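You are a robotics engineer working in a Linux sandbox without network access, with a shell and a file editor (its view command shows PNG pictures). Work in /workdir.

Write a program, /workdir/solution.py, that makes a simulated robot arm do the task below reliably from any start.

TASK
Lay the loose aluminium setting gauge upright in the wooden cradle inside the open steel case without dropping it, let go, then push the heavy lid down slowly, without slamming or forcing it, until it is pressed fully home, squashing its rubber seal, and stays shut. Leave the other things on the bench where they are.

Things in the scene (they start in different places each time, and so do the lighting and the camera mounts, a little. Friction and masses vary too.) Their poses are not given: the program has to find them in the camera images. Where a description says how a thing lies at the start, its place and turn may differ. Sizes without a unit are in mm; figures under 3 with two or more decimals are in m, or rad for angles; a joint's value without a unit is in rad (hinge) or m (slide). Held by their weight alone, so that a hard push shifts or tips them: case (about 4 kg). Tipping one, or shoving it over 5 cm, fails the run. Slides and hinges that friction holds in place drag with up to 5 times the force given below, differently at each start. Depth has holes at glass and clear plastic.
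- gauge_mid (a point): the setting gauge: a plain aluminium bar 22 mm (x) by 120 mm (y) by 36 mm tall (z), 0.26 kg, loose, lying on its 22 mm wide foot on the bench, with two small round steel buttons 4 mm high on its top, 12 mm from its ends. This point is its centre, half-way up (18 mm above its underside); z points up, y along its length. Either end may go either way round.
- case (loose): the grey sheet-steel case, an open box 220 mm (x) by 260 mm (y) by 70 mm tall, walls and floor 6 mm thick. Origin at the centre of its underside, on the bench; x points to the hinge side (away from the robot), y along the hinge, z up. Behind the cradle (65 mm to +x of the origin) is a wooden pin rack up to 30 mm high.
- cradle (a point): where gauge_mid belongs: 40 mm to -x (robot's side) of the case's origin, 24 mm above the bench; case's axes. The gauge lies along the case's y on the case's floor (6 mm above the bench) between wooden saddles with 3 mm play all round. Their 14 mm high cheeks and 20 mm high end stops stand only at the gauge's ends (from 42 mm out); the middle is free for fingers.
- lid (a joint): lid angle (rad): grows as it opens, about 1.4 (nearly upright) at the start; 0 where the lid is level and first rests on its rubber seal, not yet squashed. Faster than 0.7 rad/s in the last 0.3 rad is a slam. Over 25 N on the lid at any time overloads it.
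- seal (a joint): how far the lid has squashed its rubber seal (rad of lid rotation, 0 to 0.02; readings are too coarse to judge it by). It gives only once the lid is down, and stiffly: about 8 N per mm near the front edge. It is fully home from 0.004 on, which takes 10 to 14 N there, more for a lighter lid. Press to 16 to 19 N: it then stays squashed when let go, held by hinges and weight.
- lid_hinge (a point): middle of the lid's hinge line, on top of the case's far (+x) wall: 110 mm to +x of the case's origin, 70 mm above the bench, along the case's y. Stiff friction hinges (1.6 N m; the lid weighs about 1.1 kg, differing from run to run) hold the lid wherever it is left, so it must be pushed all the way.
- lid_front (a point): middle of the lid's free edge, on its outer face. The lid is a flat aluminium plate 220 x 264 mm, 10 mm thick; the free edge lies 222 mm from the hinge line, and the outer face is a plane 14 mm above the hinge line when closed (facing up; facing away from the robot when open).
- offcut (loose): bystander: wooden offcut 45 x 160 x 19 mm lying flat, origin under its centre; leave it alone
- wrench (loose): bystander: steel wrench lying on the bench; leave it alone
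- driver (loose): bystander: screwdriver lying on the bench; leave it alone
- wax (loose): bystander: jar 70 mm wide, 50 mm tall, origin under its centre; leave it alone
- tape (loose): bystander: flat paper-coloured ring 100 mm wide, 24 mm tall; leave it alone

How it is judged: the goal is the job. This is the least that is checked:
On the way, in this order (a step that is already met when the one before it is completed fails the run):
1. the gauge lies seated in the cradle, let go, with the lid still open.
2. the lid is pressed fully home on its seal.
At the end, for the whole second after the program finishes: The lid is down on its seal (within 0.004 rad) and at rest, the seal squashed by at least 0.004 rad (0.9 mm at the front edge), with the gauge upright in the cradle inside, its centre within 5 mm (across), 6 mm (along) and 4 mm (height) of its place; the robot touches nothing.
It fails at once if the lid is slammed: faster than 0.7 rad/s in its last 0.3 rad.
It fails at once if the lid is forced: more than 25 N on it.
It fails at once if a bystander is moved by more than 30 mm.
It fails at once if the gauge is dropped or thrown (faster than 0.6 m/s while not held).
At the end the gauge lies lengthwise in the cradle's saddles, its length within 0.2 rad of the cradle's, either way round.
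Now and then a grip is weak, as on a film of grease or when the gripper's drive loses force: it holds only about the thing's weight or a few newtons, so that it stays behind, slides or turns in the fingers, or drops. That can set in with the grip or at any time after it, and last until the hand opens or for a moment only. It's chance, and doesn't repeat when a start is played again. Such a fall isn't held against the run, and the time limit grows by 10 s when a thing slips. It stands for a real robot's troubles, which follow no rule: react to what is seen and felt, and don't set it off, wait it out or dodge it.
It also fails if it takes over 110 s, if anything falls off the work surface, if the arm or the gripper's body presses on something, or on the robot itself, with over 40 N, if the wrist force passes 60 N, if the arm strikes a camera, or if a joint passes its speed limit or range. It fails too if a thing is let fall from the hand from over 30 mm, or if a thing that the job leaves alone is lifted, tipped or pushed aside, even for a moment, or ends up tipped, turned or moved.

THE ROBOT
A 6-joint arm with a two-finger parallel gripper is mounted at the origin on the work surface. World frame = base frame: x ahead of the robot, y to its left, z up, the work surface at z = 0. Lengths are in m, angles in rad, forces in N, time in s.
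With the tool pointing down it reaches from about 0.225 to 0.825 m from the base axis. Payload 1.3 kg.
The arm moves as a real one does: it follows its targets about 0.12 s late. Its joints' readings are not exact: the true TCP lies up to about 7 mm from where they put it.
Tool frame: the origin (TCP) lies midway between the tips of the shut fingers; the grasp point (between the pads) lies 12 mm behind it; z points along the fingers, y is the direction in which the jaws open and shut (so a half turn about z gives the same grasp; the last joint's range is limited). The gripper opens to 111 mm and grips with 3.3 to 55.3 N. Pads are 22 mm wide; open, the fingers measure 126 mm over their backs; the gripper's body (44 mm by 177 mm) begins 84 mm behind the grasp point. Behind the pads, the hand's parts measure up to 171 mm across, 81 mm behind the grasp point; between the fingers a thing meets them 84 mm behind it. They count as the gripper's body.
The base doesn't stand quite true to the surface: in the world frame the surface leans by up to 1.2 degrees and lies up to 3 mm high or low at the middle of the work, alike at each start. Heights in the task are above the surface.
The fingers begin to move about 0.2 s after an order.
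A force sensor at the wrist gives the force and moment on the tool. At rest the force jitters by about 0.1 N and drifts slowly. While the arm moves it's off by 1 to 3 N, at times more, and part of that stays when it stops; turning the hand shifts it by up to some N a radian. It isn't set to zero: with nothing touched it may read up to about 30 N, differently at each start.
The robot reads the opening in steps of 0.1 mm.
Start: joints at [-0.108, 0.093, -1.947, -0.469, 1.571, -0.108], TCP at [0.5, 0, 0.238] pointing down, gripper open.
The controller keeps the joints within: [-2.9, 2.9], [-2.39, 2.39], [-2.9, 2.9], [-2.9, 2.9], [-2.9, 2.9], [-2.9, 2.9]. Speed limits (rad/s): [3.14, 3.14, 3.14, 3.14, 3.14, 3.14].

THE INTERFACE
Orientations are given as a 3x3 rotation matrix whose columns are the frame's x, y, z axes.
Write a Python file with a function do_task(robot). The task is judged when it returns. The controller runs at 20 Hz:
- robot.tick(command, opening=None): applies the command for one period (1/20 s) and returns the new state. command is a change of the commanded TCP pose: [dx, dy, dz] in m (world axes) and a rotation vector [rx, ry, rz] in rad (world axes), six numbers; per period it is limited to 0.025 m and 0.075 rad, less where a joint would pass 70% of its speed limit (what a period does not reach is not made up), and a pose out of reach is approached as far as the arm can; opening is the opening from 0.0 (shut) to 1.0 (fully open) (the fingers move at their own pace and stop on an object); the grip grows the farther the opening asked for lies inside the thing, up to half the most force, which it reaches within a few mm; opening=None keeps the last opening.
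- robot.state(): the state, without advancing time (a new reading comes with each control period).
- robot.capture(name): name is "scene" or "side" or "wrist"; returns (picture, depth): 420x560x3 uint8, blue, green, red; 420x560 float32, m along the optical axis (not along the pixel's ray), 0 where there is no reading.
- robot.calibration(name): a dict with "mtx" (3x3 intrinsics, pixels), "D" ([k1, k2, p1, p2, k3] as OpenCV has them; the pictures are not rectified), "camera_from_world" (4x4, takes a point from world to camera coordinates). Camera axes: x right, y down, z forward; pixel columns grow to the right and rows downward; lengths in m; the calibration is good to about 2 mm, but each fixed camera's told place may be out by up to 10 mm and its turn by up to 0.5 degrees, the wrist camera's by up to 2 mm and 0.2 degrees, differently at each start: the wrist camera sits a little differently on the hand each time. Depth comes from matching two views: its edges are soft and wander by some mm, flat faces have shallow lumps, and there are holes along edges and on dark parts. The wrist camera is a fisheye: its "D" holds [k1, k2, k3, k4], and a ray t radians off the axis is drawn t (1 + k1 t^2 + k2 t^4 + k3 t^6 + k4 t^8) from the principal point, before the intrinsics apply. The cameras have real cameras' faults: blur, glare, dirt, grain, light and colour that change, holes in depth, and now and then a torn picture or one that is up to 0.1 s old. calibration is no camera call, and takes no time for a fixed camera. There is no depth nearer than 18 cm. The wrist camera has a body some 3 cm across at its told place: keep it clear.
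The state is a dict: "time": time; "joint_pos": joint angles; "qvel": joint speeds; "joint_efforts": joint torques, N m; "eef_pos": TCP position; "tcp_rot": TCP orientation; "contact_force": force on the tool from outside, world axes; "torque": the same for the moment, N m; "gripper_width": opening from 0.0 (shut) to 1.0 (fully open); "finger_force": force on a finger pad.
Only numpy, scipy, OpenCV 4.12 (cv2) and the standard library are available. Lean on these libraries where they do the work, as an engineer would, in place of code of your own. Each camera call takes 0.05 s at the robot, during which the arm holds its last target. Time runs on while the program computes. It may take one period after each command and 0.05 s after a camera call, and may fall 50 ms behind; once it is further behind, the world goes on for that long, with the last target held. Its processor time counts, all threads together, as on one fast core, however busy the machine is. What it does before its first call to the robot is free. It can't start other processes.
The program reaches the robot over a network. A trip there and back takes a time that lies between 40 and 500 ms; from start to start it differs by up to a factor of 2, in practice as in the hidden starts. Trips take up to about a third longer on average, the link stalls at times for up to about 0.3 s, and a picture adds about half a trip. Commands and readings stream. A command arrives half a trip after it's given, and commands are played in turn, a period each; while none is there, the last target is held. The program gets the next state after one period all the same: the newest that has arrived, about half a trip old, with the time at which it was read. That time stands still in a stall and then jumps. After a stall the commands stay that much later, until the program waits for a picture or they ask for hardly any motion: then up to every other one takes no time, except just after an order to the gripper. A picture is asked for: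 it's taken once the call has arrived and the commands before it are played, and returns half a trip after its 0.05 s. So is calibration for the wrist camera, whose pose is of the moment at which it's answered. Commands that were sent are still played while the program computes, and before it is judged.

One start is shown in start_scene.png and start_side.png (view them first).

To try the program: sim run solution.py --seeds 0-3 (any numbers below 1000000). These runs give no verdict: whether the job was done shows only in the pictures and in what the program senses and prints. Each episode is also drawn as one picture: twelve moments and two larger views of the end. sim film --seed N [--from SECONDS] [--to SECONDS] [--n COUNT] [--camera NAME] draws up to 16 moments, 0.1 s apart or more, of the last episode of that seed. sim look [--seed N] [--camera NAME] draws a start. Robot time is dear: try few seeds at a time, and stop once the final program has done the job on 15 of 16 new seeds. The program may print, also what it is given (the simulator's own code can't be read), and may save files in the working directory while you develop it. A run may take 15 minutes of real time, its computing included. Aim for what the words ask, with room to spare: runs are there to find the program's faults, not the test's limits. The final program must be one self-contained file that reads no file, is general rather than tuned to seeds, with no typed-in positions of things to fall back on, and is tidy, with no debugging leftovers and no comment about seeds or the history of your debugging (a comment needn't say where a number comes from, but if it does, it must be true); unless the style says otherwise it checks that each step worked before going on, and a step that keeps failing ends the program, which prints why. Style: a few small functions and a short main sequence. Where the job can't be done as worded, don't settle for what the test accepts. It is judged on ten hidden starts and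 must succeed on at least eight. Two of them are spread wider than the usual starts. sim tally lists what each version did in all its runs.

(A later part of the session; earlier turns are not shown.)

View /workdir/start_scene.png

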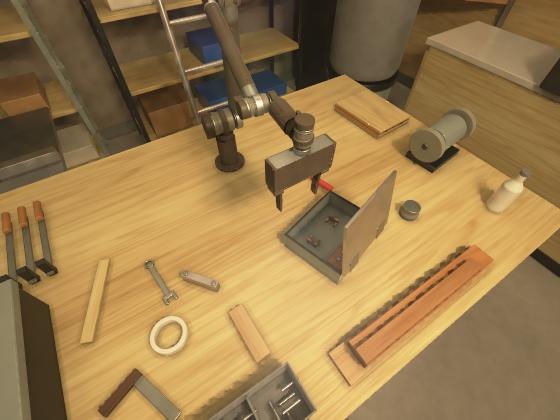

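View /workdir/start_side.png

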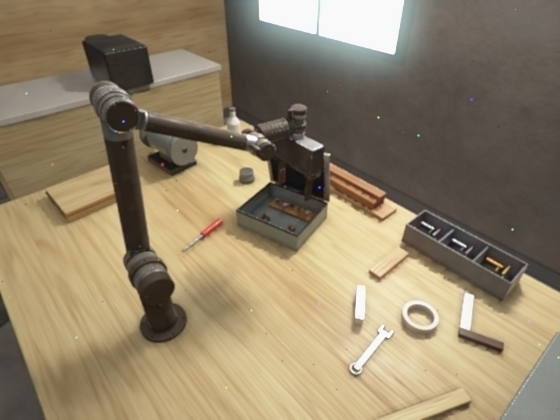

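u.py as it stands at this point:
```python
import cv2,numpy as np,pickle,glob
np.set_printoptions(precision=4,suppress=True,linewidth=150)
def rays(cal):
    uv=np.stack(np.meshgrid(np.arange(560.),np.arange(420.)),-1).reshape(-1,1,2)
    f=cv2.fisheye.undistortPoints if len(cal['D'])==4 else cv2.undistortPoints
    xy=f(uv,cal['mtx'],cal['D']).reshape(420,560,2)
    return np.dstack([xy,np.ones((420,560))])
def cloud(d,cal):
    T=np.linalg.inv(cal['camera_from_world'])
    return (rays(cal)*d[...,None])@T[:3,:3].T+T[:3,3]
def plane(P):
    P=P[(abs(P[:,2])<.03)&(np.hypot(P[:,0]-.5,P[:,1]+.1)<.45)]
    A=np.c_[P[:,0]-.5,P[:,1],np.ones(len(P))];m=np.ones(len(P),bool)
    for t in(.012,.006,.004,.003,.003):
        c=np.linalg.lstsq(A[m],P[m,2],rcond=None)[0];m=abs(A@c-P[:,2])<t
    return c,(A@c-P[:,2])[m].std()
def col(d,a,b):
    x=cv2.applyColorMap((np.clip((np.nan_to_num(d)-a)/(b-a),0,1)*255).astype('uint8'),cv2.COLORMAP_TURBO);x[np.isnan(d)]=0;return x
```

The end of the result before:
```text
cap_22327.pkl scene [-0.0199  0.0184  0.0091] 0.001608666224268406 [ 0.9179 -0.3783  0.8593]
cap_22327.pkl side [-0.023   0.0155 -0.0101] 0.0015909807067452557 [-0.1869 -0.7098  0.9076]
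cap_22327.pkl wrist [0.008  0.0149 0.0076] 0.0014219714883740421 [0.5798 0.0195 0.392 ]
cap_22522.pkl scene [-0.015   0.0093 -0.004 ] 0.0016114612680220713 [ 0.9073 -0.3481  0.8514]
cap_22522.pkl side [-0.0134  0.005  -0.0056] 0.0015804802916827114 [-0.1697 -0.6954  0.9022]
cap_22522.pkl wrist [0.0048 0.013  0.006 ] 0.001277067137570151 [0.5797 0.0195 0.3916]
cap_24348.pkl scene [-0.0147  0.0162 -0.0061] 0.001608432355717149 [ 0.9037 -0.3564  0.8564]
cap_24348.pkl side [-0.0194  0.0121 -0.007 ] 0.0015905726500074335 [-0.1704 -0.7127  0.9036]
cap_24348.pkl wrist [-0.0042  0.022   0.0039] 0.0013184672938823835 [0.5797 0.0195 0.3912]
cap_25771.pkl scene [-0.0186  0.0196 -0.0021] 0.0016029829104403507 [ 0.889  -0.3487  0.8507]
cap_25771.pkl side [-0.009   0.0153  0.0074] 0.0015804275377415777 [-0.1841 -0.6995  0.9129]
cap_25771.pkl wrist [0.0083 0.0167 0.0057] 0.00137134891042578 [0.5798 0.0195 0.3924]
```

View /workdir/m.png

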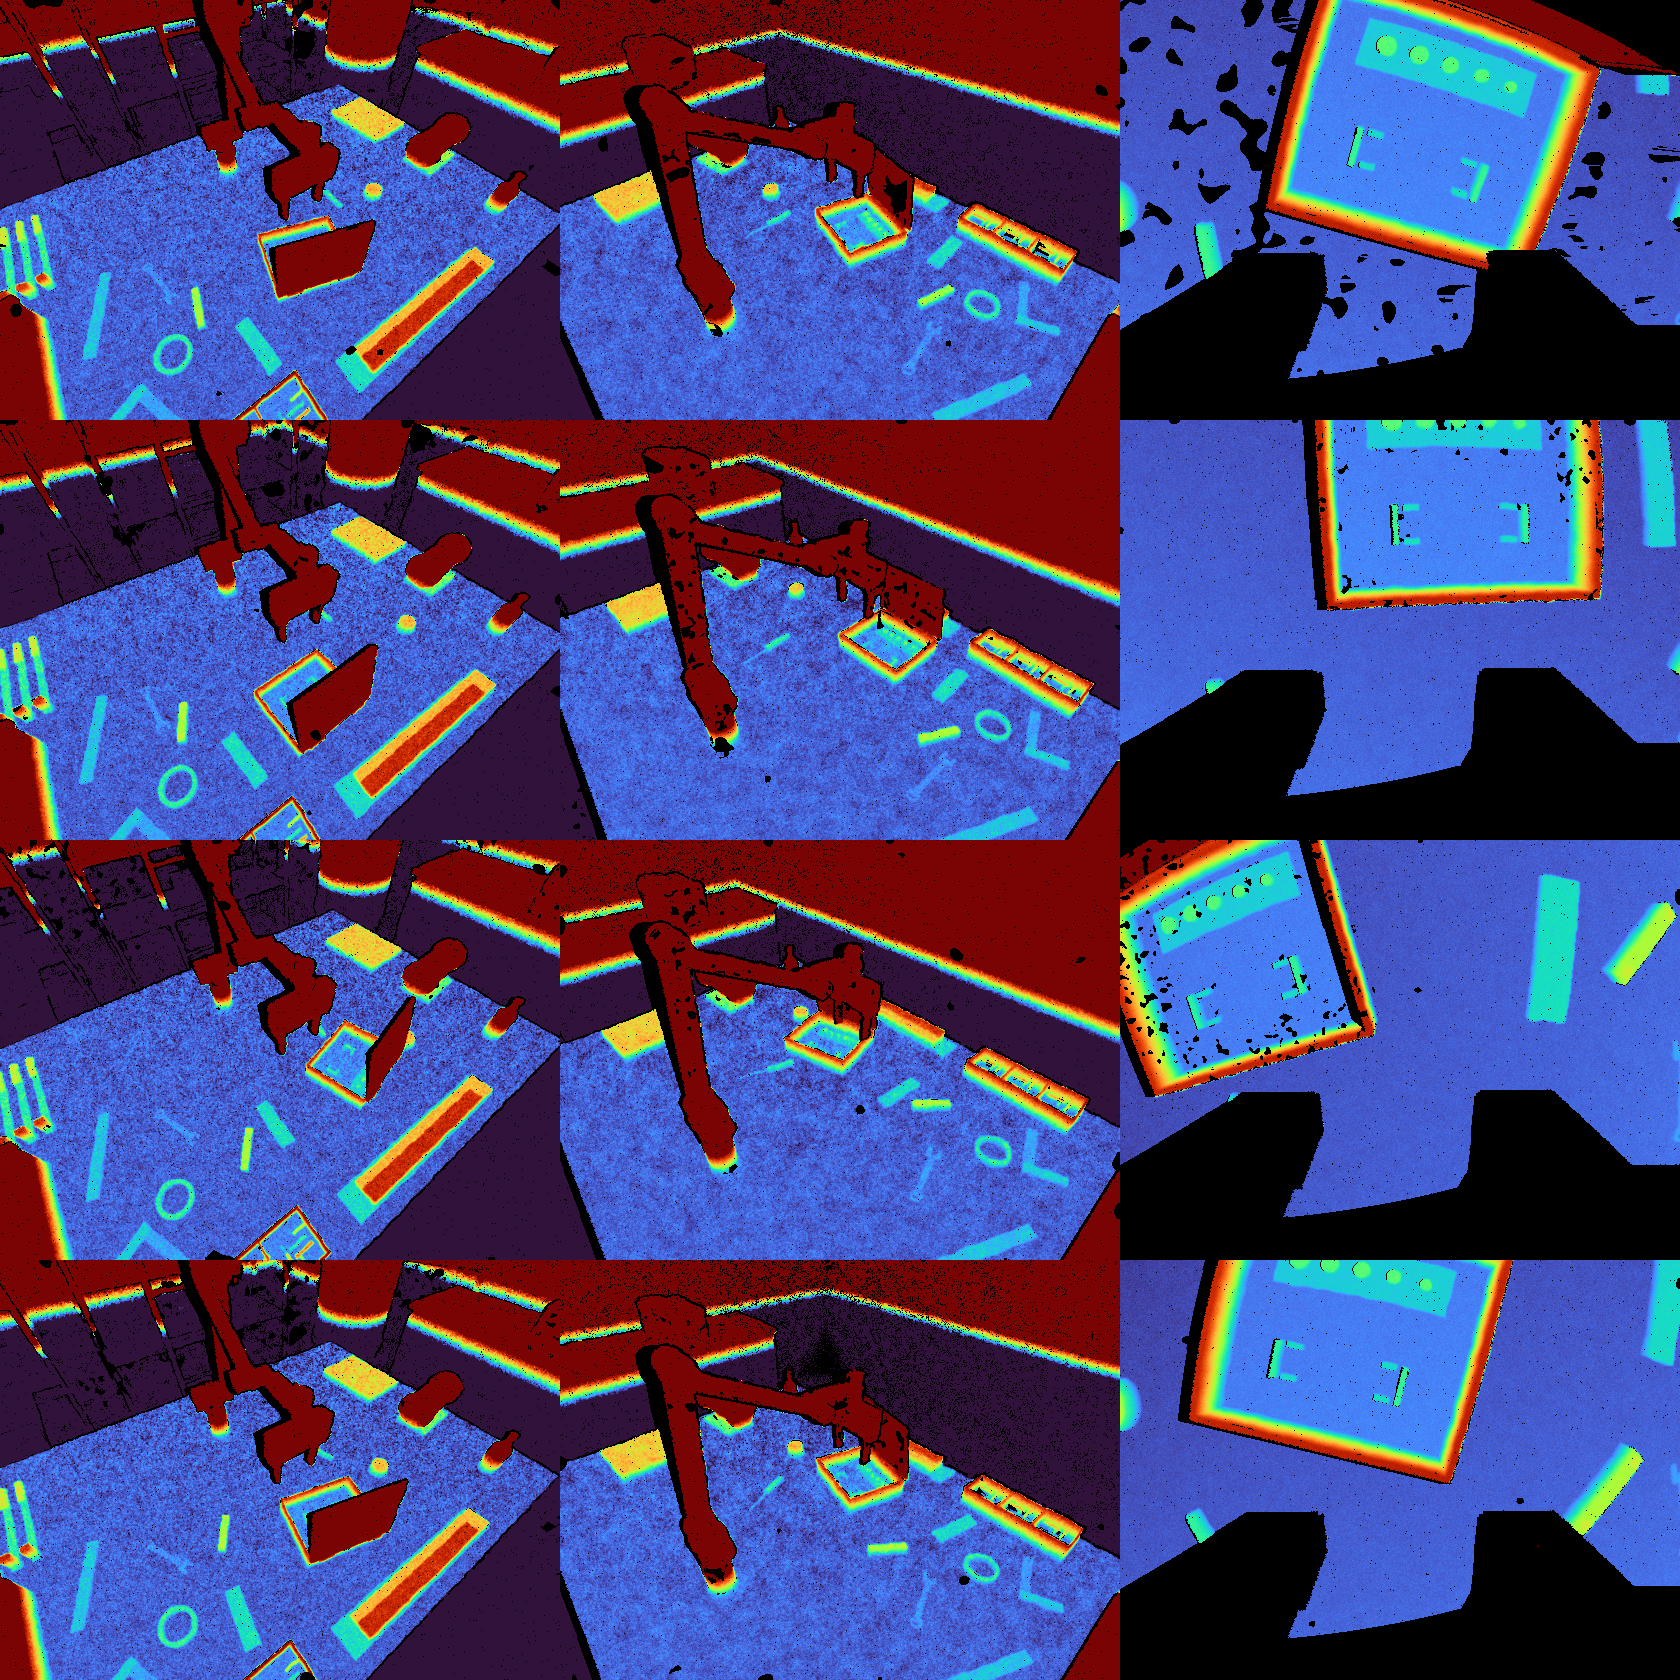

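```bash
cd /workdir; cat > probe.py <<'E'
import numpy as np, pickle
def do_task(robot):
    L=[];C=[];cmd=np.zeros(6)
    def go(d,n,wait=16,op=None):
        nonlocal cmd
        for i in range(n):
            cmd=cmd+np.array(d)/n;L.append((cmd,robot.tick(np.array(d)/n,op)))
        for i in range(wait): L.append((cmd,robot.tick(np.zeros(6),op)))
        s=L[-1][1];print(cmd.round(3),s['time'],s['eef_pos'].round(4),s['tcp_rot'][:,2].round(4),s['joint_pos'].round(3),s['contact_force'].round(2),s['gripper_width'],s['finger_force'])
    def cap(): C.append((robot.state(),)+robot.capture('wrist')+(robot.calibration('wrist'),))
    go([0]*6,1);cap()
    go([-.08,0,.1,0,0,0],15,op=0);cap()
    go([0,0,0,0,0,1.57],30);cap()
    go([0,-.3,0,0,0,-3.14],60,op=.35);cap()
    go([0,0,0,.3,0,0],10);go([0,0,0,-.3,0,0],10,0)
    go([0,0,0,0,0,1.57],30);cap()
    go([.4,0,0,0,0,0],50)
    go([0,0,-.1,0,0,0],20)
    go([-.2,0,0,0,0,0],20)
    pickle.dump((L,C),open('probe.pkl','wb'))
E
sim run probe.py --seeds 1
```

```text
seed 1: ran (22.57 s)
  peaks (forces smoothed over 0.04 s; joint_speed as a share of its limit): {'wrist_N': 2.37, 'joint_speed': 0.67}
  printed:
    [0. 0. 0. 0. 0. 0.] 0.8 [0.4951 0.0039 0.2275] [-0.0296  0.0089 -0.9995] [-0.103  0.105 -1.955 -0.458  1.577 -0.108] [ 0.2  -4.43 -3.44] 1.0003239740820733 0.0
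    [-0.08  0.    0.1   0.    0.    0.  ] 2.6833 [4.195e-01 1.000e-04 3.377e-01] [-2.7e-03  7.0e-04 -1.0e+00] [-0.128 -0.185 -1.897 -0.139  1.571 -0.128] [ 0.58 -4.25 -2.81] 0.004247660187185025 0.0
    [-0.08  0.    0.1   0.    0.    1.57] 5.325 [ 4.200e-01 -1.000e-04  3.385e-01] [-1.e-04  0.e+00 -1.e+00] [-0.128 -0.185 -1.897 -0.14   1.571 -1.7  ] [ 0.66 -3.53 -2.32] 0.004247660187185025 0.0
    [-0.08 -0.3   0.1   0.    0.   -1.57] 9.4667 [ 0.4195 -0.3007  0.3388] [-0.003  -0.0054 -1.    ] [-0.724  0.053 -1.677 -0.161  1.565  0.848] [-0.25 -4.06 -2.8 ] 0.35043196544276456 0.0
    [-0.08 -0.3   0.1   0.3   0.   -1.57] 11.1 [ 0.4188 -0.3017  0.3386] [ 7.000e-04  2.947e-01 -9.556e-01] [-0.817  0.156 -1.488  0.148  1.774  0.734] [-0.17 -4.23 -2.82] 0.35043196544276456 0.0
    [-0.08 -0.3   0.1   0.    0.   -1.57] 11.6083 [ 0.4203 -0.3051  0.3376] [-0.0011  0.1412 -0.99  ] [-0.775  0.106 -1.581 -0.016  1.671  0.796] [-0.78 -4.29 -2.89] 0.35043196544276456 0.0
    [-0.08 -0.3   0.1   0.    0.   -0.  ] 13.9083 [ 0.4201 -0.3001  0.3386] [ 1.e-04  3.e-04 -1.e+00] [-0.725  0.054 -1.676 -0.159  1.571 -0.727] [ 0.74 -4.28 -2.96] 0.35043196544276456 0.0
    [ 0.32 -0.3   0.1   0.    0.   -0.  ] 17.5333 [ 0.7839 -0.2873  0.3215] [ 0.0252 -0.0123 -0.9996] [-0.415  1.107 -0.     0.436  1.57  -0.417] [ 0.78 -4.3  -2.74] 0.35043196544276456 0.0
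    [ 0.32 -0.3  -0.    0.    0.   -0.  ] 19.3417 [ 0.7842 -0.2887  0.2232] [ 0.027  -0.0098 -0.9996] [-0.418  0.942 -0.644 -0.044  1.573 -0.417] [ 0.66 -4.44 -2.82] 0.35043196544276456 0.0
    [ 0.12 -0.3  -0.    0.    0.   -0.  ] 21.1417 [ 0.5841 -0.2887  0.2243] [ 0.029  -0.0092 -0.9995] [-0.544  0.44  -1.54  -0.439  1.578 -0.543] [ 0.46 -4.59 -3.06] 0.35043196544276456 0.0
seed 1 drawn, picture: /workdir/pics/film_5_1.png
1 run
```

```bash
cd /workdir; python3 -c "
from u import *
L,C=pickle.load(open('probe.pkl','rb'))
for i,(c,s) in enumerate(L):
    if i<52 and i%2==0 or i%6==0: print(i,round(s['time'],2),c[:3]+[.5,0,.238],s['eef_pos'],s['tcp_rot'][:2,2],s['joint_pos'][:4],s['contact_force'].round(2),s['torque'].round(3),round(s['gripper_width'],3))
for s,im,d,cal in C:
    T=np.eye(4);T[:3,:3]=s['tcp_rot'];T[:3,3]=s['eef_pos'];print(np.linalg.inv(cal['camera_from_world']@T)[:3]);print(plane(cloud(d,cal)[d>0]))
cv2.imwrite('m.png',np.vstack([np.hstack([c[1] for c in C[1:4]]),np.hstack([col(np.where(c[2]>0,cloud(c[2],c[3])[...,2],np.nan),-.01,.08) for c in C[1:4]])]))
"
```

View /workdir/m.png

View /workdir/pics/film_5_1.png

```text
0 0.0 [0.5   0.    0.238] [0.4957 0.0038 0.2285] [-0.0267  0.008 ] [-0.1033  0.1039 -1.9538 -0.4595] [ 0.64 -4.61 -2.02] [-0.003  0.038 -0.064] 1.0
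2 0.1 [0.5   0.    0.238] [0.4946 0.004  0.2268] [-0.0317  0.0091] [-0.1033  0.1052 -1.9555 -0.4574] [ 0.14 -4.33 -4.51] [ 0.002  0.082 -0.069] 1.0
4 0.2 [0.5   0.    0.238] [0.4956 0.004  0.2283] [-0.0272  0.0088] [-0.1032  0.104  -1.954  -0.4593] [ 0.75 -4.24 -2.11] [ 0.007  0.026 -0.071] 1.0
6 0.29 [0.5   0.    0.238] [0.4958 0.0039 0.2285] [-0.0265  0.0085] [-0.1033  0.1039 -1.9538 -0.4596] [ 0.89 -4.37 -1.91] [-0.011  0.034 -0.071] 1.0
8 0.4 [0.5   0.    0.238] [0.4949 0.0039 0.2272] [-0.0305  0.0088] [-0.1034  0.1049 -1.9551 -0.4579] [ 0.43 -4.47 -3.96] [-0.015  0.058 -0.061] 1.0
10 0.5 [0.5   0.    0.238] [0.4953 0.0039 0.2278] [-0.0288  0.0088] [-0.1033  0.1045 -1.9545 -0.4587] [ 0.48 -3.94 -2.61] [-0.009  0.063 -0.074] 1.0
12 0.6 [0.5   0.    0.238] [0.4959 0.004  0.2288] [-0.0258  0.0086] [-0.1032  0.1037 -1.9536 -0.4599] [ 0.96 -4.41 -1.49] [ 0.016  0.008 -0.047] 1.0
14 0.69 [0.5   0.    0.238] [0.4951 0.004  0.2274] [-0.0298  0.0089] [-0.1033  0.1047 -1.9549 -0.4582] [ 0.41 -4.22 -3.93] [-0.009  0.06  -0.052] 1.0
16 0.8 [0.5   0.    0.238] [0.4951 0.0039 0.2275] [-0.0296  0.0089] [-0.1033  0.1046 -1.9548 -0.4583] [ 0.2  -4.43 -3.44] [ 0.007  0.044 -0.089] 1.0
18 1.23 [0.4893 0.     0.2513] [0.4952 0.0039 0.2276] [-0.0292  0.0088] [-0.1033  0.1046 -1.9547 -0.4585] [ 0.27 -4.26 -3.1 ] [ 0.     0.035 -0.062] 1.0
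20 1.33 [0.4787 0.     0.2647] [0.4945 0.004  0.2288] [-0.0289  0.009 ] [-0.1035  0.1015 -1.9545 -0.4555] [ 2.36 -4.32 -2.89] [ 0.006 -0.081 -0.061] 1.0
22 1.43 [0.468 0.    0.278] [0.4886 0.0037 0.2389] [-0.0243  0.0071] [-0.1047  0.074  -1.954  -0.4323] [ 2.48 -3.63 -2.87] [ 0.019 -0.013 -0.066] 1.0
24 1.52 [0.4573 0.     0.2913] [0.4781 0.0039 0.2517] [-0.0239  0.0071] [-0.1066  0.0343 -1.9547 -0.3937] [ 0.76 -4.07 -3.  ] [ 0.025  0.037 -0.07 ] 0.932
26 1.63 [0.4467 0.     0.3047] [0.4663 0.0039 0.2657] [-0.0244  0.0071] [-0.1093 -0.0083 -1.953  -0.3489] [ 0.19 -3.65 -3.23] [ 0.007  0.049 -0.036] 0.787
28 1.73 [0.436 0.    0.318] [0.4563 0.0038 0.2788] [-0.0236  0.0071] [-0.1118 -0.0454 -1.9478 -0.3073] [ 0.67 -3.82 -2.84] [ 0.022  0.022 -0.064] 0.645
30 1.83 [0.4253 0.     0.3313] [0.446  0.0037 0.2914] [-0.0245  0.0071] [-0.1145 -0.0808 -1.9407 -0.2639] [ 0.53 -4.13 -1.99] [ 0.013  0.048 -0.075] 0.502
32 1.93 [0.42  0.    0.338] [0.4358 0.0036 0.3049] [-0.0239  0.0071] [-0.1174 -0.1164 -1.9307 -0.219 ] [ 1.46 -3.93 -3.04] [ 0.01   0.025 -0.06 ] 0.359
34 2.02 [0.42  0.    0.338] [0.4262 0.0036 0.3172] [-0.0236  0.0071] [-0.1202 -0.1479 -1.9196 -0.1766] [ 0.52 -4.32 -3.1 ] [ 0.005  0.048 -0.052] 0.227
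36 2.13 [0.42  0.    0.338] [0.4199 0.0033 0.3289] [-0.0167  0.0059] [-0.1224 -0.1732 -1.908  -0.1466] [-0.27 -3.62 -2.08] [ 0.011  0.071 -0.079] 0.072
38 2.23 [0.42  0.    0.338] [0.4186 0.0024 0.3318] [-0.0147  0.0043] [-0.1241 -0.1788 -1.9045 -0.1398] [ 1.08 -3.98 -2.85] [-0.005  0.058 -0.061] 0.011
40 2.33 [0.42  0.    0.338] [0.4189 0.0015 0.3343] [-0.0098  0.0028] [-0.1258 -0.1814 -1.9014 -0.1391] [ 0.46 -4.3  -2.66] [-0.005  0.062 -0.073] 0.004
42 2.42 [0.42  0.    0.338] [0.4192 0.0009 0.3357] [-0.0069  0.0019] [-0.1268 -0.1827 -1.8997 -0.1391] [ 0.58 -4.24 -2.65] [-0.011  0.022 -0.055] 0.004
44 2.53 [0.42  0.    0.338] [0.4194 0.0004 0.3369] [-0.0043  0.0012] [-0.1278 -0.184  -1.8983 -0.1391] [ 0.35 -3.92 -2.81] [-0.008  0.058 -0.056] 0.004
46 2.62 [0.42  0.    0.338] [0.4195 0.0002 0.3375] [-0.0032  0.0009] [-0.1281 -0.1845 -1.8976 -0.139 ] [ 0.41 -3.99 -2.9 ] [ 0.007  0.049 -0.061] 0.004
48 3.08 [0.42  0.    0.338] [ 0.4196 -0.      0.3382] [-0.0017  0.0003] [-0.1285 -0.1852 -1.8967 -0.139 ] [ 0.28 -4.13 -2.86] [ 0.007  0.068 -0.056] 0.004
50 3.17 [0.42  0.    0.338] [ 0.4196 -0.0001  0.3382] [-0.0016  0.0002] [-0.1285 -0.1853 -1.8967 -0.139 ] [ 0.21 -4.14 -2.89] [-0.001  0.063 -0.076] 0.004
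54 3.37 [0.42  0.    0.338] [ 0.4196 -0.      0.3383] [-0.0015  0.0002] [-0.1285 -0.1853 -1.8967 -0.139 ] [ 0.15 -4.17 -3.01] [ 0.017  0.043 -0.064] 0.004
60 3.67 [0.42  0.    0.338] [ 0.4196 -0.      0.3382] [-0.0016  0.0003] [-0.1285 -0.1853 -1.8967 -0.139 ] [ 0.34 -3.92 -3.14] [-0.005  0.06  -0.069] 0.004
66 3.98 [0.42  0.    0.338] [ 0.4196 -0.0001  0.3382] [-0.0015  0.0002] [-0.1285 -0.1853 -1.8967 -0.139 ] [ 0.12 -3.75 -3.58] [-0.037  0.033 -0.054] 0.004
72 4.28 [0.42  0.    0.338] [ 0.4196 -0.      0.3382] [-0.0016  0.0002] [-0.1285 -0.1853 -1.8967 -0.139 ] [ 1.23 -3.6  -2.8 ] [-0.006  0.052 -0.053] 0.004
78 4.57 [0.42  0.    0.338] [ 0.4196 -0.0001  0.3382] [-0.0016  0.0002] [-0.1285 -0.1852 -1.8967 -0.1391] [ 1.27 -3.51 -2.66] [-0.037  0.034 -0.054] 0.004
84 4.88 [0.42  0.    0.338] [ 0.4198 -0.0001  0.3383] [-0.0009  0.0001] [-0.1285 -0.1853 -1.8967 -0.1397] [ 0.98 -3.42 -2.4 ] [-0.047  0.031 -0.018] 0.004
90 5.17 [0.42  0.    0.338] [ 0.4199 -0.0001  0.3384] [-0.0003  0.    ] [-0.1285 -0.1853 -1.8967 -0.1403] [ 0.71 -3.45 -2.58] [-0.026  0.019 -0.022] 0.004
96 5.82 [ 0.42  -0.015  0.338] [ 0.4199 -0.0001  0.3384] [-0.0003  0.0001] [-0.1285 -0.1852 -1.8967 -0.1404] [ 0.67 -3.49 -2.52] [-0.037  0.026 -0.029] 0.004
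102 6.12 [ 0.42  -0.045  0.338] [ 0.4199 -0.0208  0.3392] [ 0.0016 -0.0004] [-0.1776 -0.1853 -1.8955 -0.141 ] [ 0.81 -3.02 -2.68] [-0.026  0.055 -0.044] 0.125
108 6.42 [ 0.42  -0.075  0.338] [ 0.4191 -0.0514  0.342 ] [ 0.0083 -0.0023] [-0.2495 -0.185  -1.8899 -0.1427] [ 1.4  -2.98 -2.31] [-0.027  0.071 -0.042] 0.349
114 6.72 [ 0.42  -0.105  0.338] [ 0.4191 -0.0813  0.3423] [ 0.0086 -0.003 ] [-0.3178 -0.1736 -1.8805 -0.1452] [ 0.62 -4.8  -2.26] [-0.008  0.062 -0.075] 0.35
120 7.03 [ 0.42  -0.135  0.338] [ 0.4191 -0.1113  0.3423] [ 0.0083 -0.0035] [-0.3836 -0.1564 -1.8666 -0.1485] [ 0.5  -4.18 -2.55] [-0.028  0.066 -0.064] 0.35
126 7.33 [ 0.42  -0.165  0.338] [ 0.4192 -0.1412  0.3424] [ 0.008 -0.004] [-0.4466 -0.1343 -1.8483 -0.1522] [ 0.13 -4.86 -2.46] [ 0.004  0.073 -0.068] 0.35
132 7.62 [ 0.42  -0.195  0.338] [ 0.4192 -0.1712  0.3424] [ 0.0077 -0.0044] [-0.5065 -0.1079 -1.8256 -0.1558] [-0.1  -4.51 -2.96] [ 0.007  0.063 -0.068] 0.35
138 7.92 [ 0.42  -0.225  0.338] [ 0.4193 -0.2012  0.3425] [ 0.0074 -0.0048] [-0.5629 -0.0774 -1.7983 -0.159 ] [-0.07 -4.95 -2.13] [ 0.02   0.053 -0.036] 0.35
144 8.22 [ 0.42  -0.255  0.338] [ 0.4194 -0.2311  0.3426] [ 0.007  -0.0051] [-0.616  -0.0431 -1.7664 -0.1611] [-0.23 -4.   -2.96] [ 0.027  0.051 -0.022] 0.35
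150 8.52 [ 0.42  -0.285  0.338] [ 0.4194 -0.2603  0.3426] [ 0.0066 -0.0054] [-0.6643 -0.0068 -1.7309 -0.1618] [-0.68 -4.06 -2.68] [ 0.016  0.013 -0.006] 0.35
156 8.82 [ 0.42  -0.3    0.338] [ 0.4197 -0.2912  0.3429] [ 0.0071 -0.0064] [-0.7119  0.0348 -1.6884 -0.1618] [-0.1  -5.   -2.79] [0.031 0.037 0.   ] 0.35
162 9.12 [ 0.42  -0.3    0.338] [ 0.4183 -0.3016  0.3411] [ 0.0017 -0.0076] [-0.727   0.0492 -1.677  -0.1617] [-0.59 -4.47 -2.62] [0.026 0.041 0.042] 0.35
168 9.43 [ 0.42  -0.3    0.338] [ 0.4195 -0.3009  0.339 ] [-0.0028 -0.0063] [-0.7235  0.0533 -1.6768 -0.1614] [-0.39 -4.11 -2.76] [0.026 0.004 0.021] 0.35
174 10.05 [ 0.42  -0.3    0.338] [ 0.4217 -0.2976  0.3386] [0.0035 0.0283] [-0.729   0.0603 -1.6621 -0.1354] [ 0.7  -3.6  -1.92] [0.037 0.017 0.015] 0.35
180 10.36 [ 0.42  -0.3    0.338] [ 0.4197 -0.3004  0.3383] [-0.0061  0.1902] [-0.7826  0.1174 -1.5533  0.0402] [ 0.14 -4.36 -2.51] [-0.119  0.02   0.027] 0.35
186 10.65 [ 0.42  -0.3    0.338] [ 0.4174 -0.3037  0.3381] [-0.0019  0.2896] [-0.8193  0.1558 -1.4889  0.1449] [-0.12 -4.56 -3.04] [-0.179  0.007  0.028] 0.35
192 10.96 [ 0.42  -0.3    0.338] [ 0.4193 -0.3009  0.3385] [-0.0007  0.2941] [-0.8149  0.1559 -1.4877  0.1479] [-0.29 -4.27 -2.5 ] [-0.204  0.045  0.025] 0.35
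198 11.26 [ 0.42  -0.3    0.338] [ 0.4188 -0.3017  0.3386] [0.001  0.2949] [-0.8173  0.1559 -1.4877  0.1479] [-0.12 -4.28 -2.8 ] [-0.195  0.045  0.01 ] 0.35
204 11.56 [ 0.42  -0.3    0.338] [ 0.4202 -0.3052  0.3376] [-0.0008  0.1704] [-0.7838  0.1166 -1.5624  0.0139] [-0.4  -4.4  -2.65] [-0.11   0.028  0.021] 0.35
210 11.84 [ 0.42  -0.3    0.338] [ 0.4217 -0.3026  0.3379] [-0.0015  0.0201] [-0.7321  0.0674 -1.6572 -0.1392] [-0.62 -4.76 -1.8 ] [-0.011  0.037  0.016] 0.35
216 12.16 [ 0.42  -0.3    0.338] [ 0.421  -0.3038  0.3379] [-0.0021  0.004 ] [-0.7295  0.0635 -1.6664 -0.1549] [-0.23 -4.55 -3.08] [-0.024  0.067  0.016] 0.35
222 12.45 [ 0.42  -0.3    0.338] [ 0.4213 -0.3036  0.3379] [-0.0007  0.0054] [-0.7296  0.0636 -1.6664 -0.155 ] [ 0.22 -4.36 -2.3 ] [ 0.018  0.04  -0.016] 0.35
228 12.76 [ 0.42  -0.3    0.338] [ 0.4213 -0.3035  0.3379] [-0.0007  0.0054] [-0.7295  0.0635 -1.6664 -0.155 ] [-0.38 -4.59 -1.85] [ 0.019  0.053 -0.016] 0.35
234 13.06 [ 0.42  -0.3    0.338] [ 0.4213 -0.3036  0.3379] [-0.0007  0.0054] [-0.7296  0.0635 -1.6664 -0.155 ] [ 0.2  -4.16 -2.71] [-0.01   0.059 -0.064] 0.35
240 13.35 [ 0.42  -0.3    0.338] [ 0.4213 -0.3036  0.3379] [-0.0007  0.0054] [-0.7295  0.0635 -1.6664 -0.155 ] [ 0.97 -4.35 -2.66] [-0.012  0.058 -0.067] 0.35
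246 13.66 [ 0.42  -0.3    0.338] [ 0.4202 -0.3014  0.3383] [-0.0004  0.0014] [-0.7266  0.0569 -1.6736 -0.1584] [ 0.8  -4.36 -2.67] [ 0.004  0.048 -0.069] 0.35
252 14.29 [ 0.428 -0.3    0.338] [ 0.4201 -0.2999  0.3385] [0.0001 0.    ] [-0.7242  0.0539 -1.6767 -0.1598] [ 0.76 -3.94 -2.79] [ 0.007  0.063 -0.065] 0.35
258 14.59 [ 0.476 -0.3    0.338] [ 0.4379 -0.2994  0.3392] [ 0.0026 -0.0022] [-0.7011  0.0868 -1.6404 -0.1599] [ 0.56 -3.97 -2.98] [-0.002  0.051 -0.046] 0.35
264 14.89 [ 0.524 -0.3    0.338] [ 0.4857 -0.2994  0.3393] [ 0.0025 -0.0024] [-0.6464  0.1839 -1.5271 -0.1436] [ 0.81 -4.73 -2.46] [ 0.001  0.064 -0.072] 0.35
270 15.18 [ 0.572 -0.3    0.338] [ 0.5325 -0.2994  0.3393] [ 0.0023 -0.002 ] [-0.6001  0.2826 -1.4002 -0.115 ] [ 0.43 -4.47 -3.31] [-0.005  0.056 -0.064] 0.35
276 15.48 [ 0.62  -0.3    0.338] [ 0.5806 -0.2996  0.3393] [ 0.0021 -0.0018] [-0.5585  0.3893 -1.2503 -0.0715] [ 0.4  -4.8  -2.34] [ 0.003  0.056 -0.061] 0.35
282 15.78 [ 0.668 -0.3    0.338] [ 0.6233 -0.2965  0.3391] [0.0045 0.0039] [-0.5238  0.487  -1.1023 -0.0206] [ 0.29 -4.22 -3.44] [ 0.015  0.079 -0.062] 0.35
288 16.09 [ 0.716 -0.3    0.338] [ 0.6707 -0.2964  0.3393] [0.0045 0.004 ] [-0.4912  0.612  -0.8972  0.0595] [-0.1  -5.03 -3.08] [ 0.008  0.063 -0.078] 0.35
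294 16.39 [ 0.764 -0.3    0.338] [ 0.7192 -0.2966  0.3396] [0.0041 0.0042] [-0.4618  0.7701 -0.6148  0.1841] [ 0.78 -3.95 -2.75] [-0.013  0.073 -0.043] 0.35
300 16.69 [ 0.812 -0.3    0.338] [ 0.7633 -0.2943  0.3391] [0.0085 0.0029] [-0.4353  1.0255 -0.1079  0.4309] [ 1.46 -4.84 -1.77] [-0.006  0.02  -0.052] 0.35
306 16.98 [ 0.82  -0.3    0.338] [ 0.7819 -0.284   0.3239] [ 0.0221 -0.0033] [-0.4146  1.0993 -0.005   0.445 ] [ 0.37 -4.61 -1.97] [-0.017  0.051 -0.077] 0.35
312 17.29 [ 0.82  -0.3    0.338] [ 0.7831 -0.2891  0.3222] [ 0.024  -0.0171] [-0.4164  1.1058 -0.0002  0.4359] [ 0.56 -4.59 -2.66] [ 0.003  0.082 -0.063] 0.35
318 17.59 [ 0.82  -0.3    0.333] [ 0.7841 -0.2868  0.3214] [ 0.0252 -0.0118] [-0.4148  1.1067 -0.0003  0.436 ] [ 0.64 -4.17 -2.7 ] [ 0.003  0.064 -0.062] 0.35
324 17.89 [ 0.82  -0.3    0.303] [ 0.7871 -0.2886  0.305 ] [ 0.0224 -0.0092] [-0.4158  1.0455 -0.1837  0.3174] [ 1.05 -3.94 -2.54] [ 0.     0.071 -0.075] 0.35
330 18.18 [ 0.82  -0.3    0.273] [ 0.787  -0.2886  0.276 ] [ 0.0225 -0.0085] [-0.416   0.9816 -0.4049  0.1602] [ 0.77 -4.23 -2.35] [ 0.019  0.061 -0.071] 0.35
336 18.49 [ 0.82  -0.3    0.243] [ 0.7869 -0.2885  0.2451] [ 0.0225 -0.0085] [-0.4159  0.9601 -0.5408  0.0459] [ 0.05 -4.01 -2.21] [ 0.026  0.045 -0.057] 0.35
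342 18.79 [ 0.82  -0.3    0.238] [ 0.7857 -0.288   0.2168] [ 0.0183 -0.0066] [-0.416   0.9555 -0.6314 -0.0355] [ 0.35 -4.16 -3.55] [ 0.003  0.07  -0.079] 0.35
348 19.09 [ 0.82  -0.3    0.238] [ 0.7849 -0.2882  0.2232] [ 0.0286 -0.0085] [-0.4173  0.9431 -0.6422 -0.044 ] [ 0.61 -4.69 -2.81] [ 0.013  0.073 -0.062] 0.35
354 19.38 [ 0.81  -0.3    0.238] [ 0.7841 -0.2887  0.2232] [ 0.027 -0.01 ] [-0.4176  0.9418 -0.6443 -0.044 ] [ 0.75 -4.53 -2.72] [-0.001  0.078 -0.081] 0.35
360 19.68 [ 0.75  -0.3    0.238] [ 0.7649 -0.2865  0.2216] [ 0.0262 -0.0037] [-0.4262  0.8741 -0.7803 -0.109 ] [-0.15 -5.07 -2.32] [-0.004  0.042 -0.059] 0.35
366 19.99 [ 0.69  -0.3    0.238] [ 0.7019 -0.2886  0.2244] [ 0.0279 -0.0093] [-0.4622  0.6981 -1.1031 -0.2595] [ 0.21 -4.69 -2.8 ] [ 0.003  0.07  -0.067] 0.35
372 20.28 [ 0.63  -0.3    0.238] [ 0.6434 -0.2887  0.2251] [ 0.0288 -0.0102] [-0.4996  0.5628 -1.3378 -0.36  ] [ 0.25 -3.89 -2.75] [ 0.013  0.057 -0.058] 0.35
378 20.59 [ 0.62  -0.3    0.238] [ 0.5863 -0.2921  0.2263] [ 0.0255 -0.0195] [-0.543   0.4458 -1.5256 -0.4325] [-0.63 -5.53 -2.4 ] [-0.068  0.148 -0.056] 0.35
384 20.89 [ 0.62  -0.3    0.238] [ 0.5846 -0.2877  0.2244] [ 0.0279 -0.0115] [-0.5415  0.4401 -1.5396 -0.4388] [ 0.31 -4.97 -2.88] [ 0.003  0.072 -0.059] 0.35
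[[ 0.0007 -0.9608 -0.2774  0.0798]
 [ 1.      0.0009 -0.0004 -0.0167]
 [ 0.0006 -0.2774  0.9608 -0.1659]]
(array([-0.0042,  0.0219,  0.0039]), np.float64(0.0013118864646109647))
[[ 0.0006 -0.9609 -0.2768  0.0797]
 [ 1.      0.0006 -0.0001 -0.0166]
 [ 0.0003 -0.2768  0.9609 -0.1663]]
(array([-0.0034,  0.0156,  0.0049]), np.float64(0.0010378631075168509))
[[-0.0005 -0.9607 -0.2777  0.0798]
 [ 1.     -0.0003 -0.0008 -0.0166]
 [ 0.0007 -0.2777  0.9607 -0.1658]]
(array([-0.0055,  0.0129,  0.0044]), np.float64(0.001018598641885145))
[[ 0.0022 -0.9602 -0.2793  0.0797]
 [ 1.      0.0022  0.0002 -0.0169]
 [ 0.0004 -0.2793  0.9602 -0.1653]]
(array([-0.0045,  0.0074,  0.0034]), np.float64(0.0010276657948534587))
[[-0.0005 -0.9606 -0.2778  0.0797]
 [ 1.     -0.0003 -0.0005 -0.0169]
 [ 0.0004 -0.2778  0.9606 -0.1657]]
(array([-0.0062,  0.0073,  0.0034]), np.float64(0.0010230838297242094))
```

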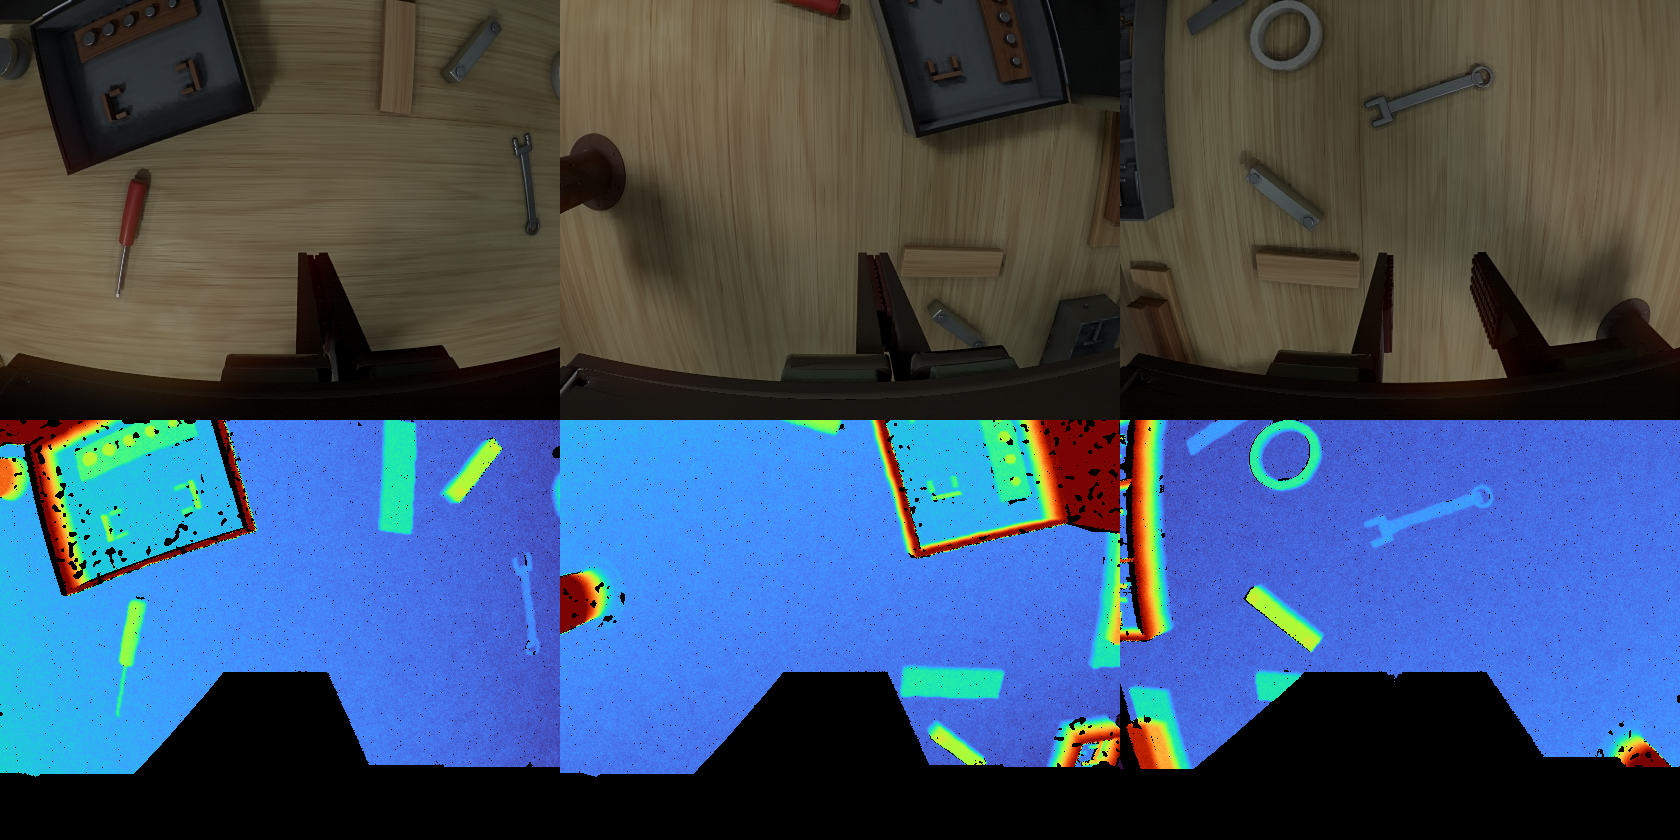

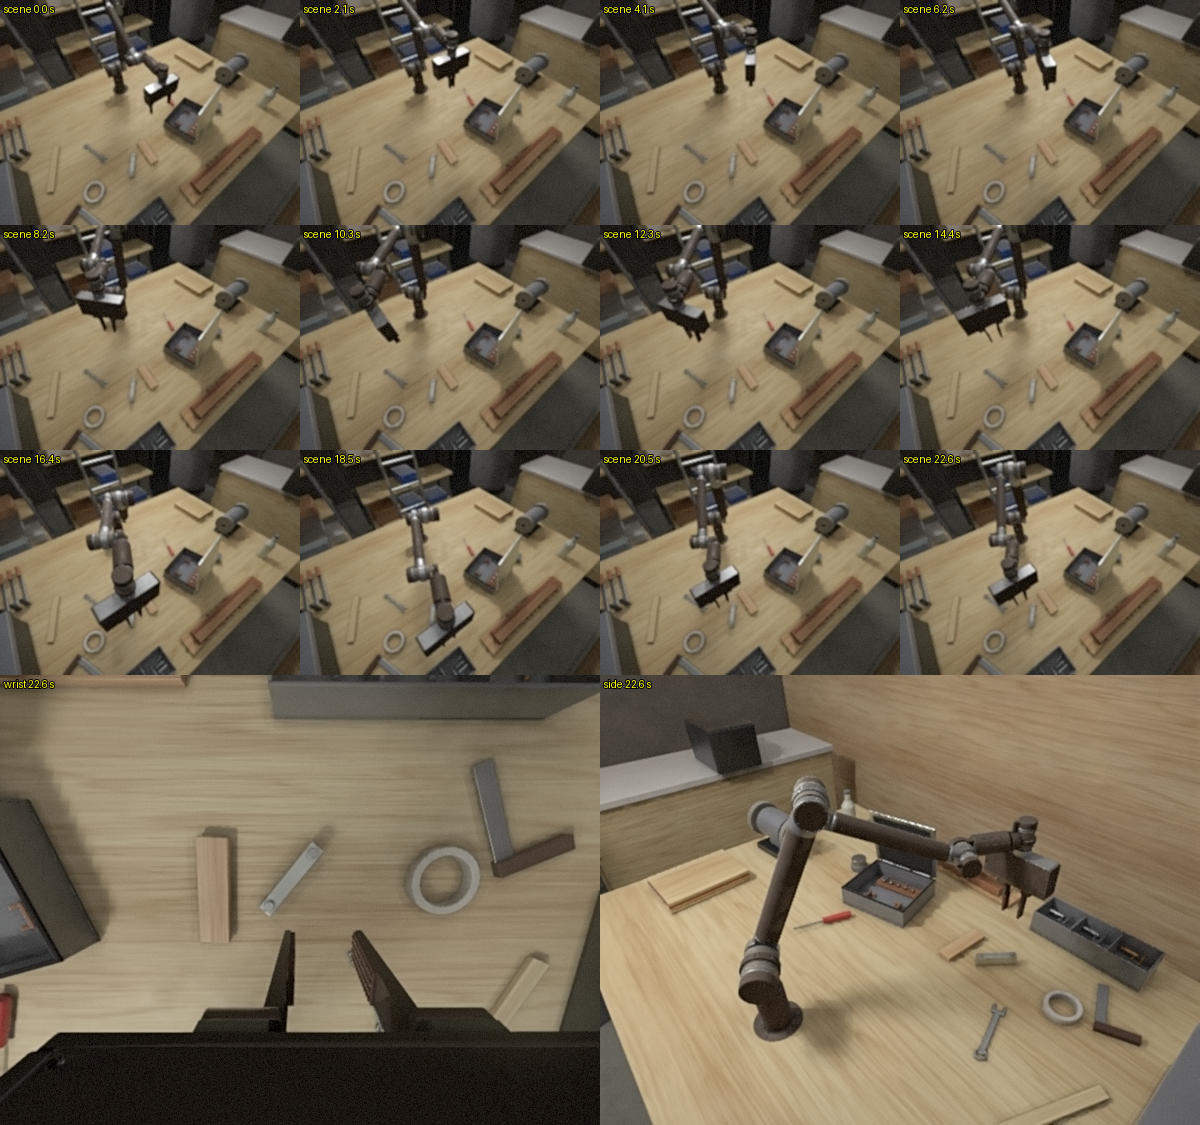

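```bash
cd /workdir; cat > per.py <<'E'
from u import *
from scipy.spatial.transform import Rotation as Rot
def pose(p=(0,0,0),rv=(0,0,0)):
    T=np.eye(4);T[:3,:3]=Rot.from_rotvec(rv).as_matrix();T[:3,3]=p;return T
def local(T,p): return (p-T[:3,3])@T[:3,:3]
def bench(P):
    c,_=plane(P);return pose((0,0,c[2]-.5*c[0]),(c[1],-c[0],0))
def box(x,y,z): return np.array([sorted(x),sorted(y),sorted(z)]).T/1000
CASE=[box((-110,110),(-130,130),(0,6))]+[box((s*104,s*110),(-130,130),(0,70)) for s in(-1,1)]+[box((-110,110),(s*124,s*130),(0,70)) for s in(-1,1)]
def fit(P,eye,boxes,T,tols=(.025,.025,.02,.02,.015,.012,.01,.008,.006,.005,.004,.004,.003,.003)):
    e=local(T,eye);F=[]
    for b in boxes:
        for a in range(3):
            if not b[0,a]<e[a]<b[1,a]:
                f=b.copy();f[:,a]=np.clip(e[a],*b[:,a]);F.append(f)
    F=np.array(F)
    for t in tols:
        p=local(T,P);g=p[:,None]-np.clip(p[:,None],F[:,0],F[:,1]);d=np.linalg.norm(g,axis=2);k=d.argmin(1);i=np.arange(len(p))
        g,d=g[i,k],d[i,k]+1e-9;m=d<t;n=g[m]/d[m,None];J=np.c_[n,np.cross(p[m],n)]
        x=np.linalg.lstsq(J,d[m],rcond=None)[0];T=T@pose(x[:3],x[3:])
    return T,m.mean(),d[m].mean()
CELL=.004;ORG=np.array([0,-.8])
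def grid(p):
    return np.histogram2d(p[:,1],p[:,0],(400,250),[[-.8,.8],[0,1]])[0].clip(0,1).astype('f4')
def search(layers,yaws,n):
    best=(-9,)
    x,y=np.meshgrid(*[np.arange(-n,n+1)*CELL]*2)
    for a in yaws:
        u,v=x*np.cos(a)+y*np.sin(a),y*np.cos(a)-x*np.sin(a)
        s=sum(cv2.filter2D(g,-1,f(abs(u),abs(v)).astype('f4'),borderType=cv2.BORDER_CONSTANT) for g,f in layers)
        _,m,_,(i,j)=cv2.minMaxLoc(s)
        if m>best[0]: best=(m,ORG[0]+(i+.5)*CELL,ORG[1]+(j+.5)*CELL,a)
    return np.array(best)
def fcase(p):
    g=grid(p[abs(p[:,2]-.062)<.012])
    return search([(g,lambda u,v:(lambda d:1.*(abs(d)<.008)-.5*((abs(d)>.016)&(d<.035)))(np.maximum(u-.107,v-.127)))],np.arange(-.9,.91,.06),55)
def fg(p):
    top=grid(p[abs(p[:,2]-.038)<.008]);hi=grid(p[p[:,2]>.028]);ab=grid(p[(p[:,2]>.05)&(p[:,2]<.1)])
    return search([(top*(1-ab),lambda u,v:(u<.011)&(v<.06)),(hi,lambda u,v:-1.*(lambda d:(d>.005)&(d<.016))(np.maximum(u-.011,v-.06)))],np.arange(0,3.14,.1),22)
if __name__=='__main__':
  import time
  rows=[]
  for f in sorted(glob.glob('cap_*.pkl')):
    o=pickle.load(open(f,'rb'))
    for n in ['scene','side']:
        im,d,cal=o[n];P=cloud(d,cal)[d>0];B=bench(P);p=local(B,P);t=time.time()
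        c=fcase(p);g=fg(p);print(n,c,g,time.time()-t)
    im,d,cal=o['wrist'];P=cloud(d,cal)[d>0];B=bench(P);T=B@pose((c[1],c[2],0),(0,0,c[3]));p=local(T,P);m=(abs(p[:,0])<.13)&(abs(p[:,1])<.15)&(p[:,2]<.075)
    t=time.time();T,a,b=fit(P[m][::20],np.linalg.inv(cal['camera_from_world'])[:3,3],CASE,T);print(T[:3,3],Rot.from_matrix(T[:3,:3]).as_rotvec(),a,b,time.time()-t)
    p=local(T,P);H=np.full((600,600),np.nan);q=p[(abs(p[:,:2])<.149).all(1)];q=q[np.argsort(q[:,2])]
    for a in(0,1):
      for b in (0,1): H[(300-q[:,0]*2000).astype(int)+a,(300-q[:,1]*2000).astype(int)+b]=q[:,2]
    rows.append(col(H,0,.04))
    for nm,x0,x1,y0,y1 in[('cheek',-.025,-.021,.046,.058),('stop',-.05,-.03,.065,.068),('rack',.044,.05,-.06,.06)]: print(nm,np.median(p[(p[:,0]>x0)&(p[:,0]<x1)&(abs(p[:,1])>y0)&(abs(p[:,1])<y1),2]))
  cv2.imwrite('m.png',np.vstack([np.hstack(rows[:2]),np.hstack(rows[2:])]))
E
python3 per.py
python3 -c "
from u import *
from scipy.optimize import least_squares
L,C=pickle.load(open('probe.pkl','rb'))
q=np.array([s['joint_pos'] for c,s in L]);p=np.array([s['eef_pos'] for c,s in L]);z=np.array([s['tcp_rot'][:,2] for c,s in L])
def f(x):
    h,a,b,c,d,e,o=x
    a1=q[:,1];a2=a1-q[:,2];a3=a2+q[:,3]
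    r=o+a*np.sin(a1)+b*np.sin(a2)+c*np.sin(a3);zz=h+a*np.cos(a1)+b*np.cos(a2)+c*np.cos(a3)
    w=np.c_[r*np.cos(q[:,0])-d*np.sin(q[:,0]),r*np.sin(q[:,0])+d*np.cos(q[:,0]),zz]
    return (w+e*z-p).ravel()
r=least_squares(f,[.2,.4,.4,.1,.05,.3,0]);print(r.x,abs(r.fun).max())
"
```

View /workdir/m.png

```text
scene [270.      0.546  -0.01   -0.3  ] [146.      0.494  -0.37    1.3  ] 0.9921448230743408
side [497.      0.538  -0.006  -0.3  ] [123.      0.486  -0.37    1.3  ] 0.9465794563293457
[ 0.55   -0.0071  0.0062] [ 0.0174  0.0032 -0.2872] 0.8045731707317073 0.0006919954703655573 0.06556034088134766
cheek 0.01930832572445376
stop 0.025659584758705813
rack 0.01764387334352439
scene [322.      0.61   -0.038   0.06 ] [145.     0.45  -0.39   1.1 ] 0.8252558708190918
side [504.5     0.614  -0.038   0.06 ] [138.      0.454  -0.39    1.1  ] 0.967332124710083
[ 0.6147 -0.0359  0.0042] [0.0176 0.0054 0.052 ] 0.8379022646007152 0.0007192547487000054 0.03986692428588867
cheek 0.01998325016521384
stop 0.02584781148117752
rack 0.017827583855650093
scene [313.5     0.566   0.202   0.24 ] [151.      0.594  -0.258   0.9  ] 0.7728836536407471
side [427.      0.558   0.194   0.24 ] [107.      0.59   -0.266   0.9  ] 0.7869820594787598
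[0.563  0.2018 0.0059] [0.0156 0.0048 0.2733] 0.6939010356731876 0.0007454926603495531 0.04661393165588379
cheek 0.0198234747505566
stop 0.025730478296075908
rack 0.01773285216095036
scene [290.5     0.594   0.086  -0.24 ] [133.      0.43   -0.218   0.9  ] 0.9178347587585449
side [458.      0.61    0.078  -0.24 ] [115.      0.446  -0.222   0.9  ] 0.9191408157348633
[0.6051 0.0765 0.0057] [ 0.0126  0.003  -0.2427] 0.8087114337568058 0.0006865492810270607 0.05655670166015625
cheek 0.01962794114783338
stop 0.025954207729973054
rack 0.017968577615211156
[ 0.2061  0.4106  0.3373  0.1582  0.0537  0.2238 -0.    ] 3.3306690738754696e-16
```

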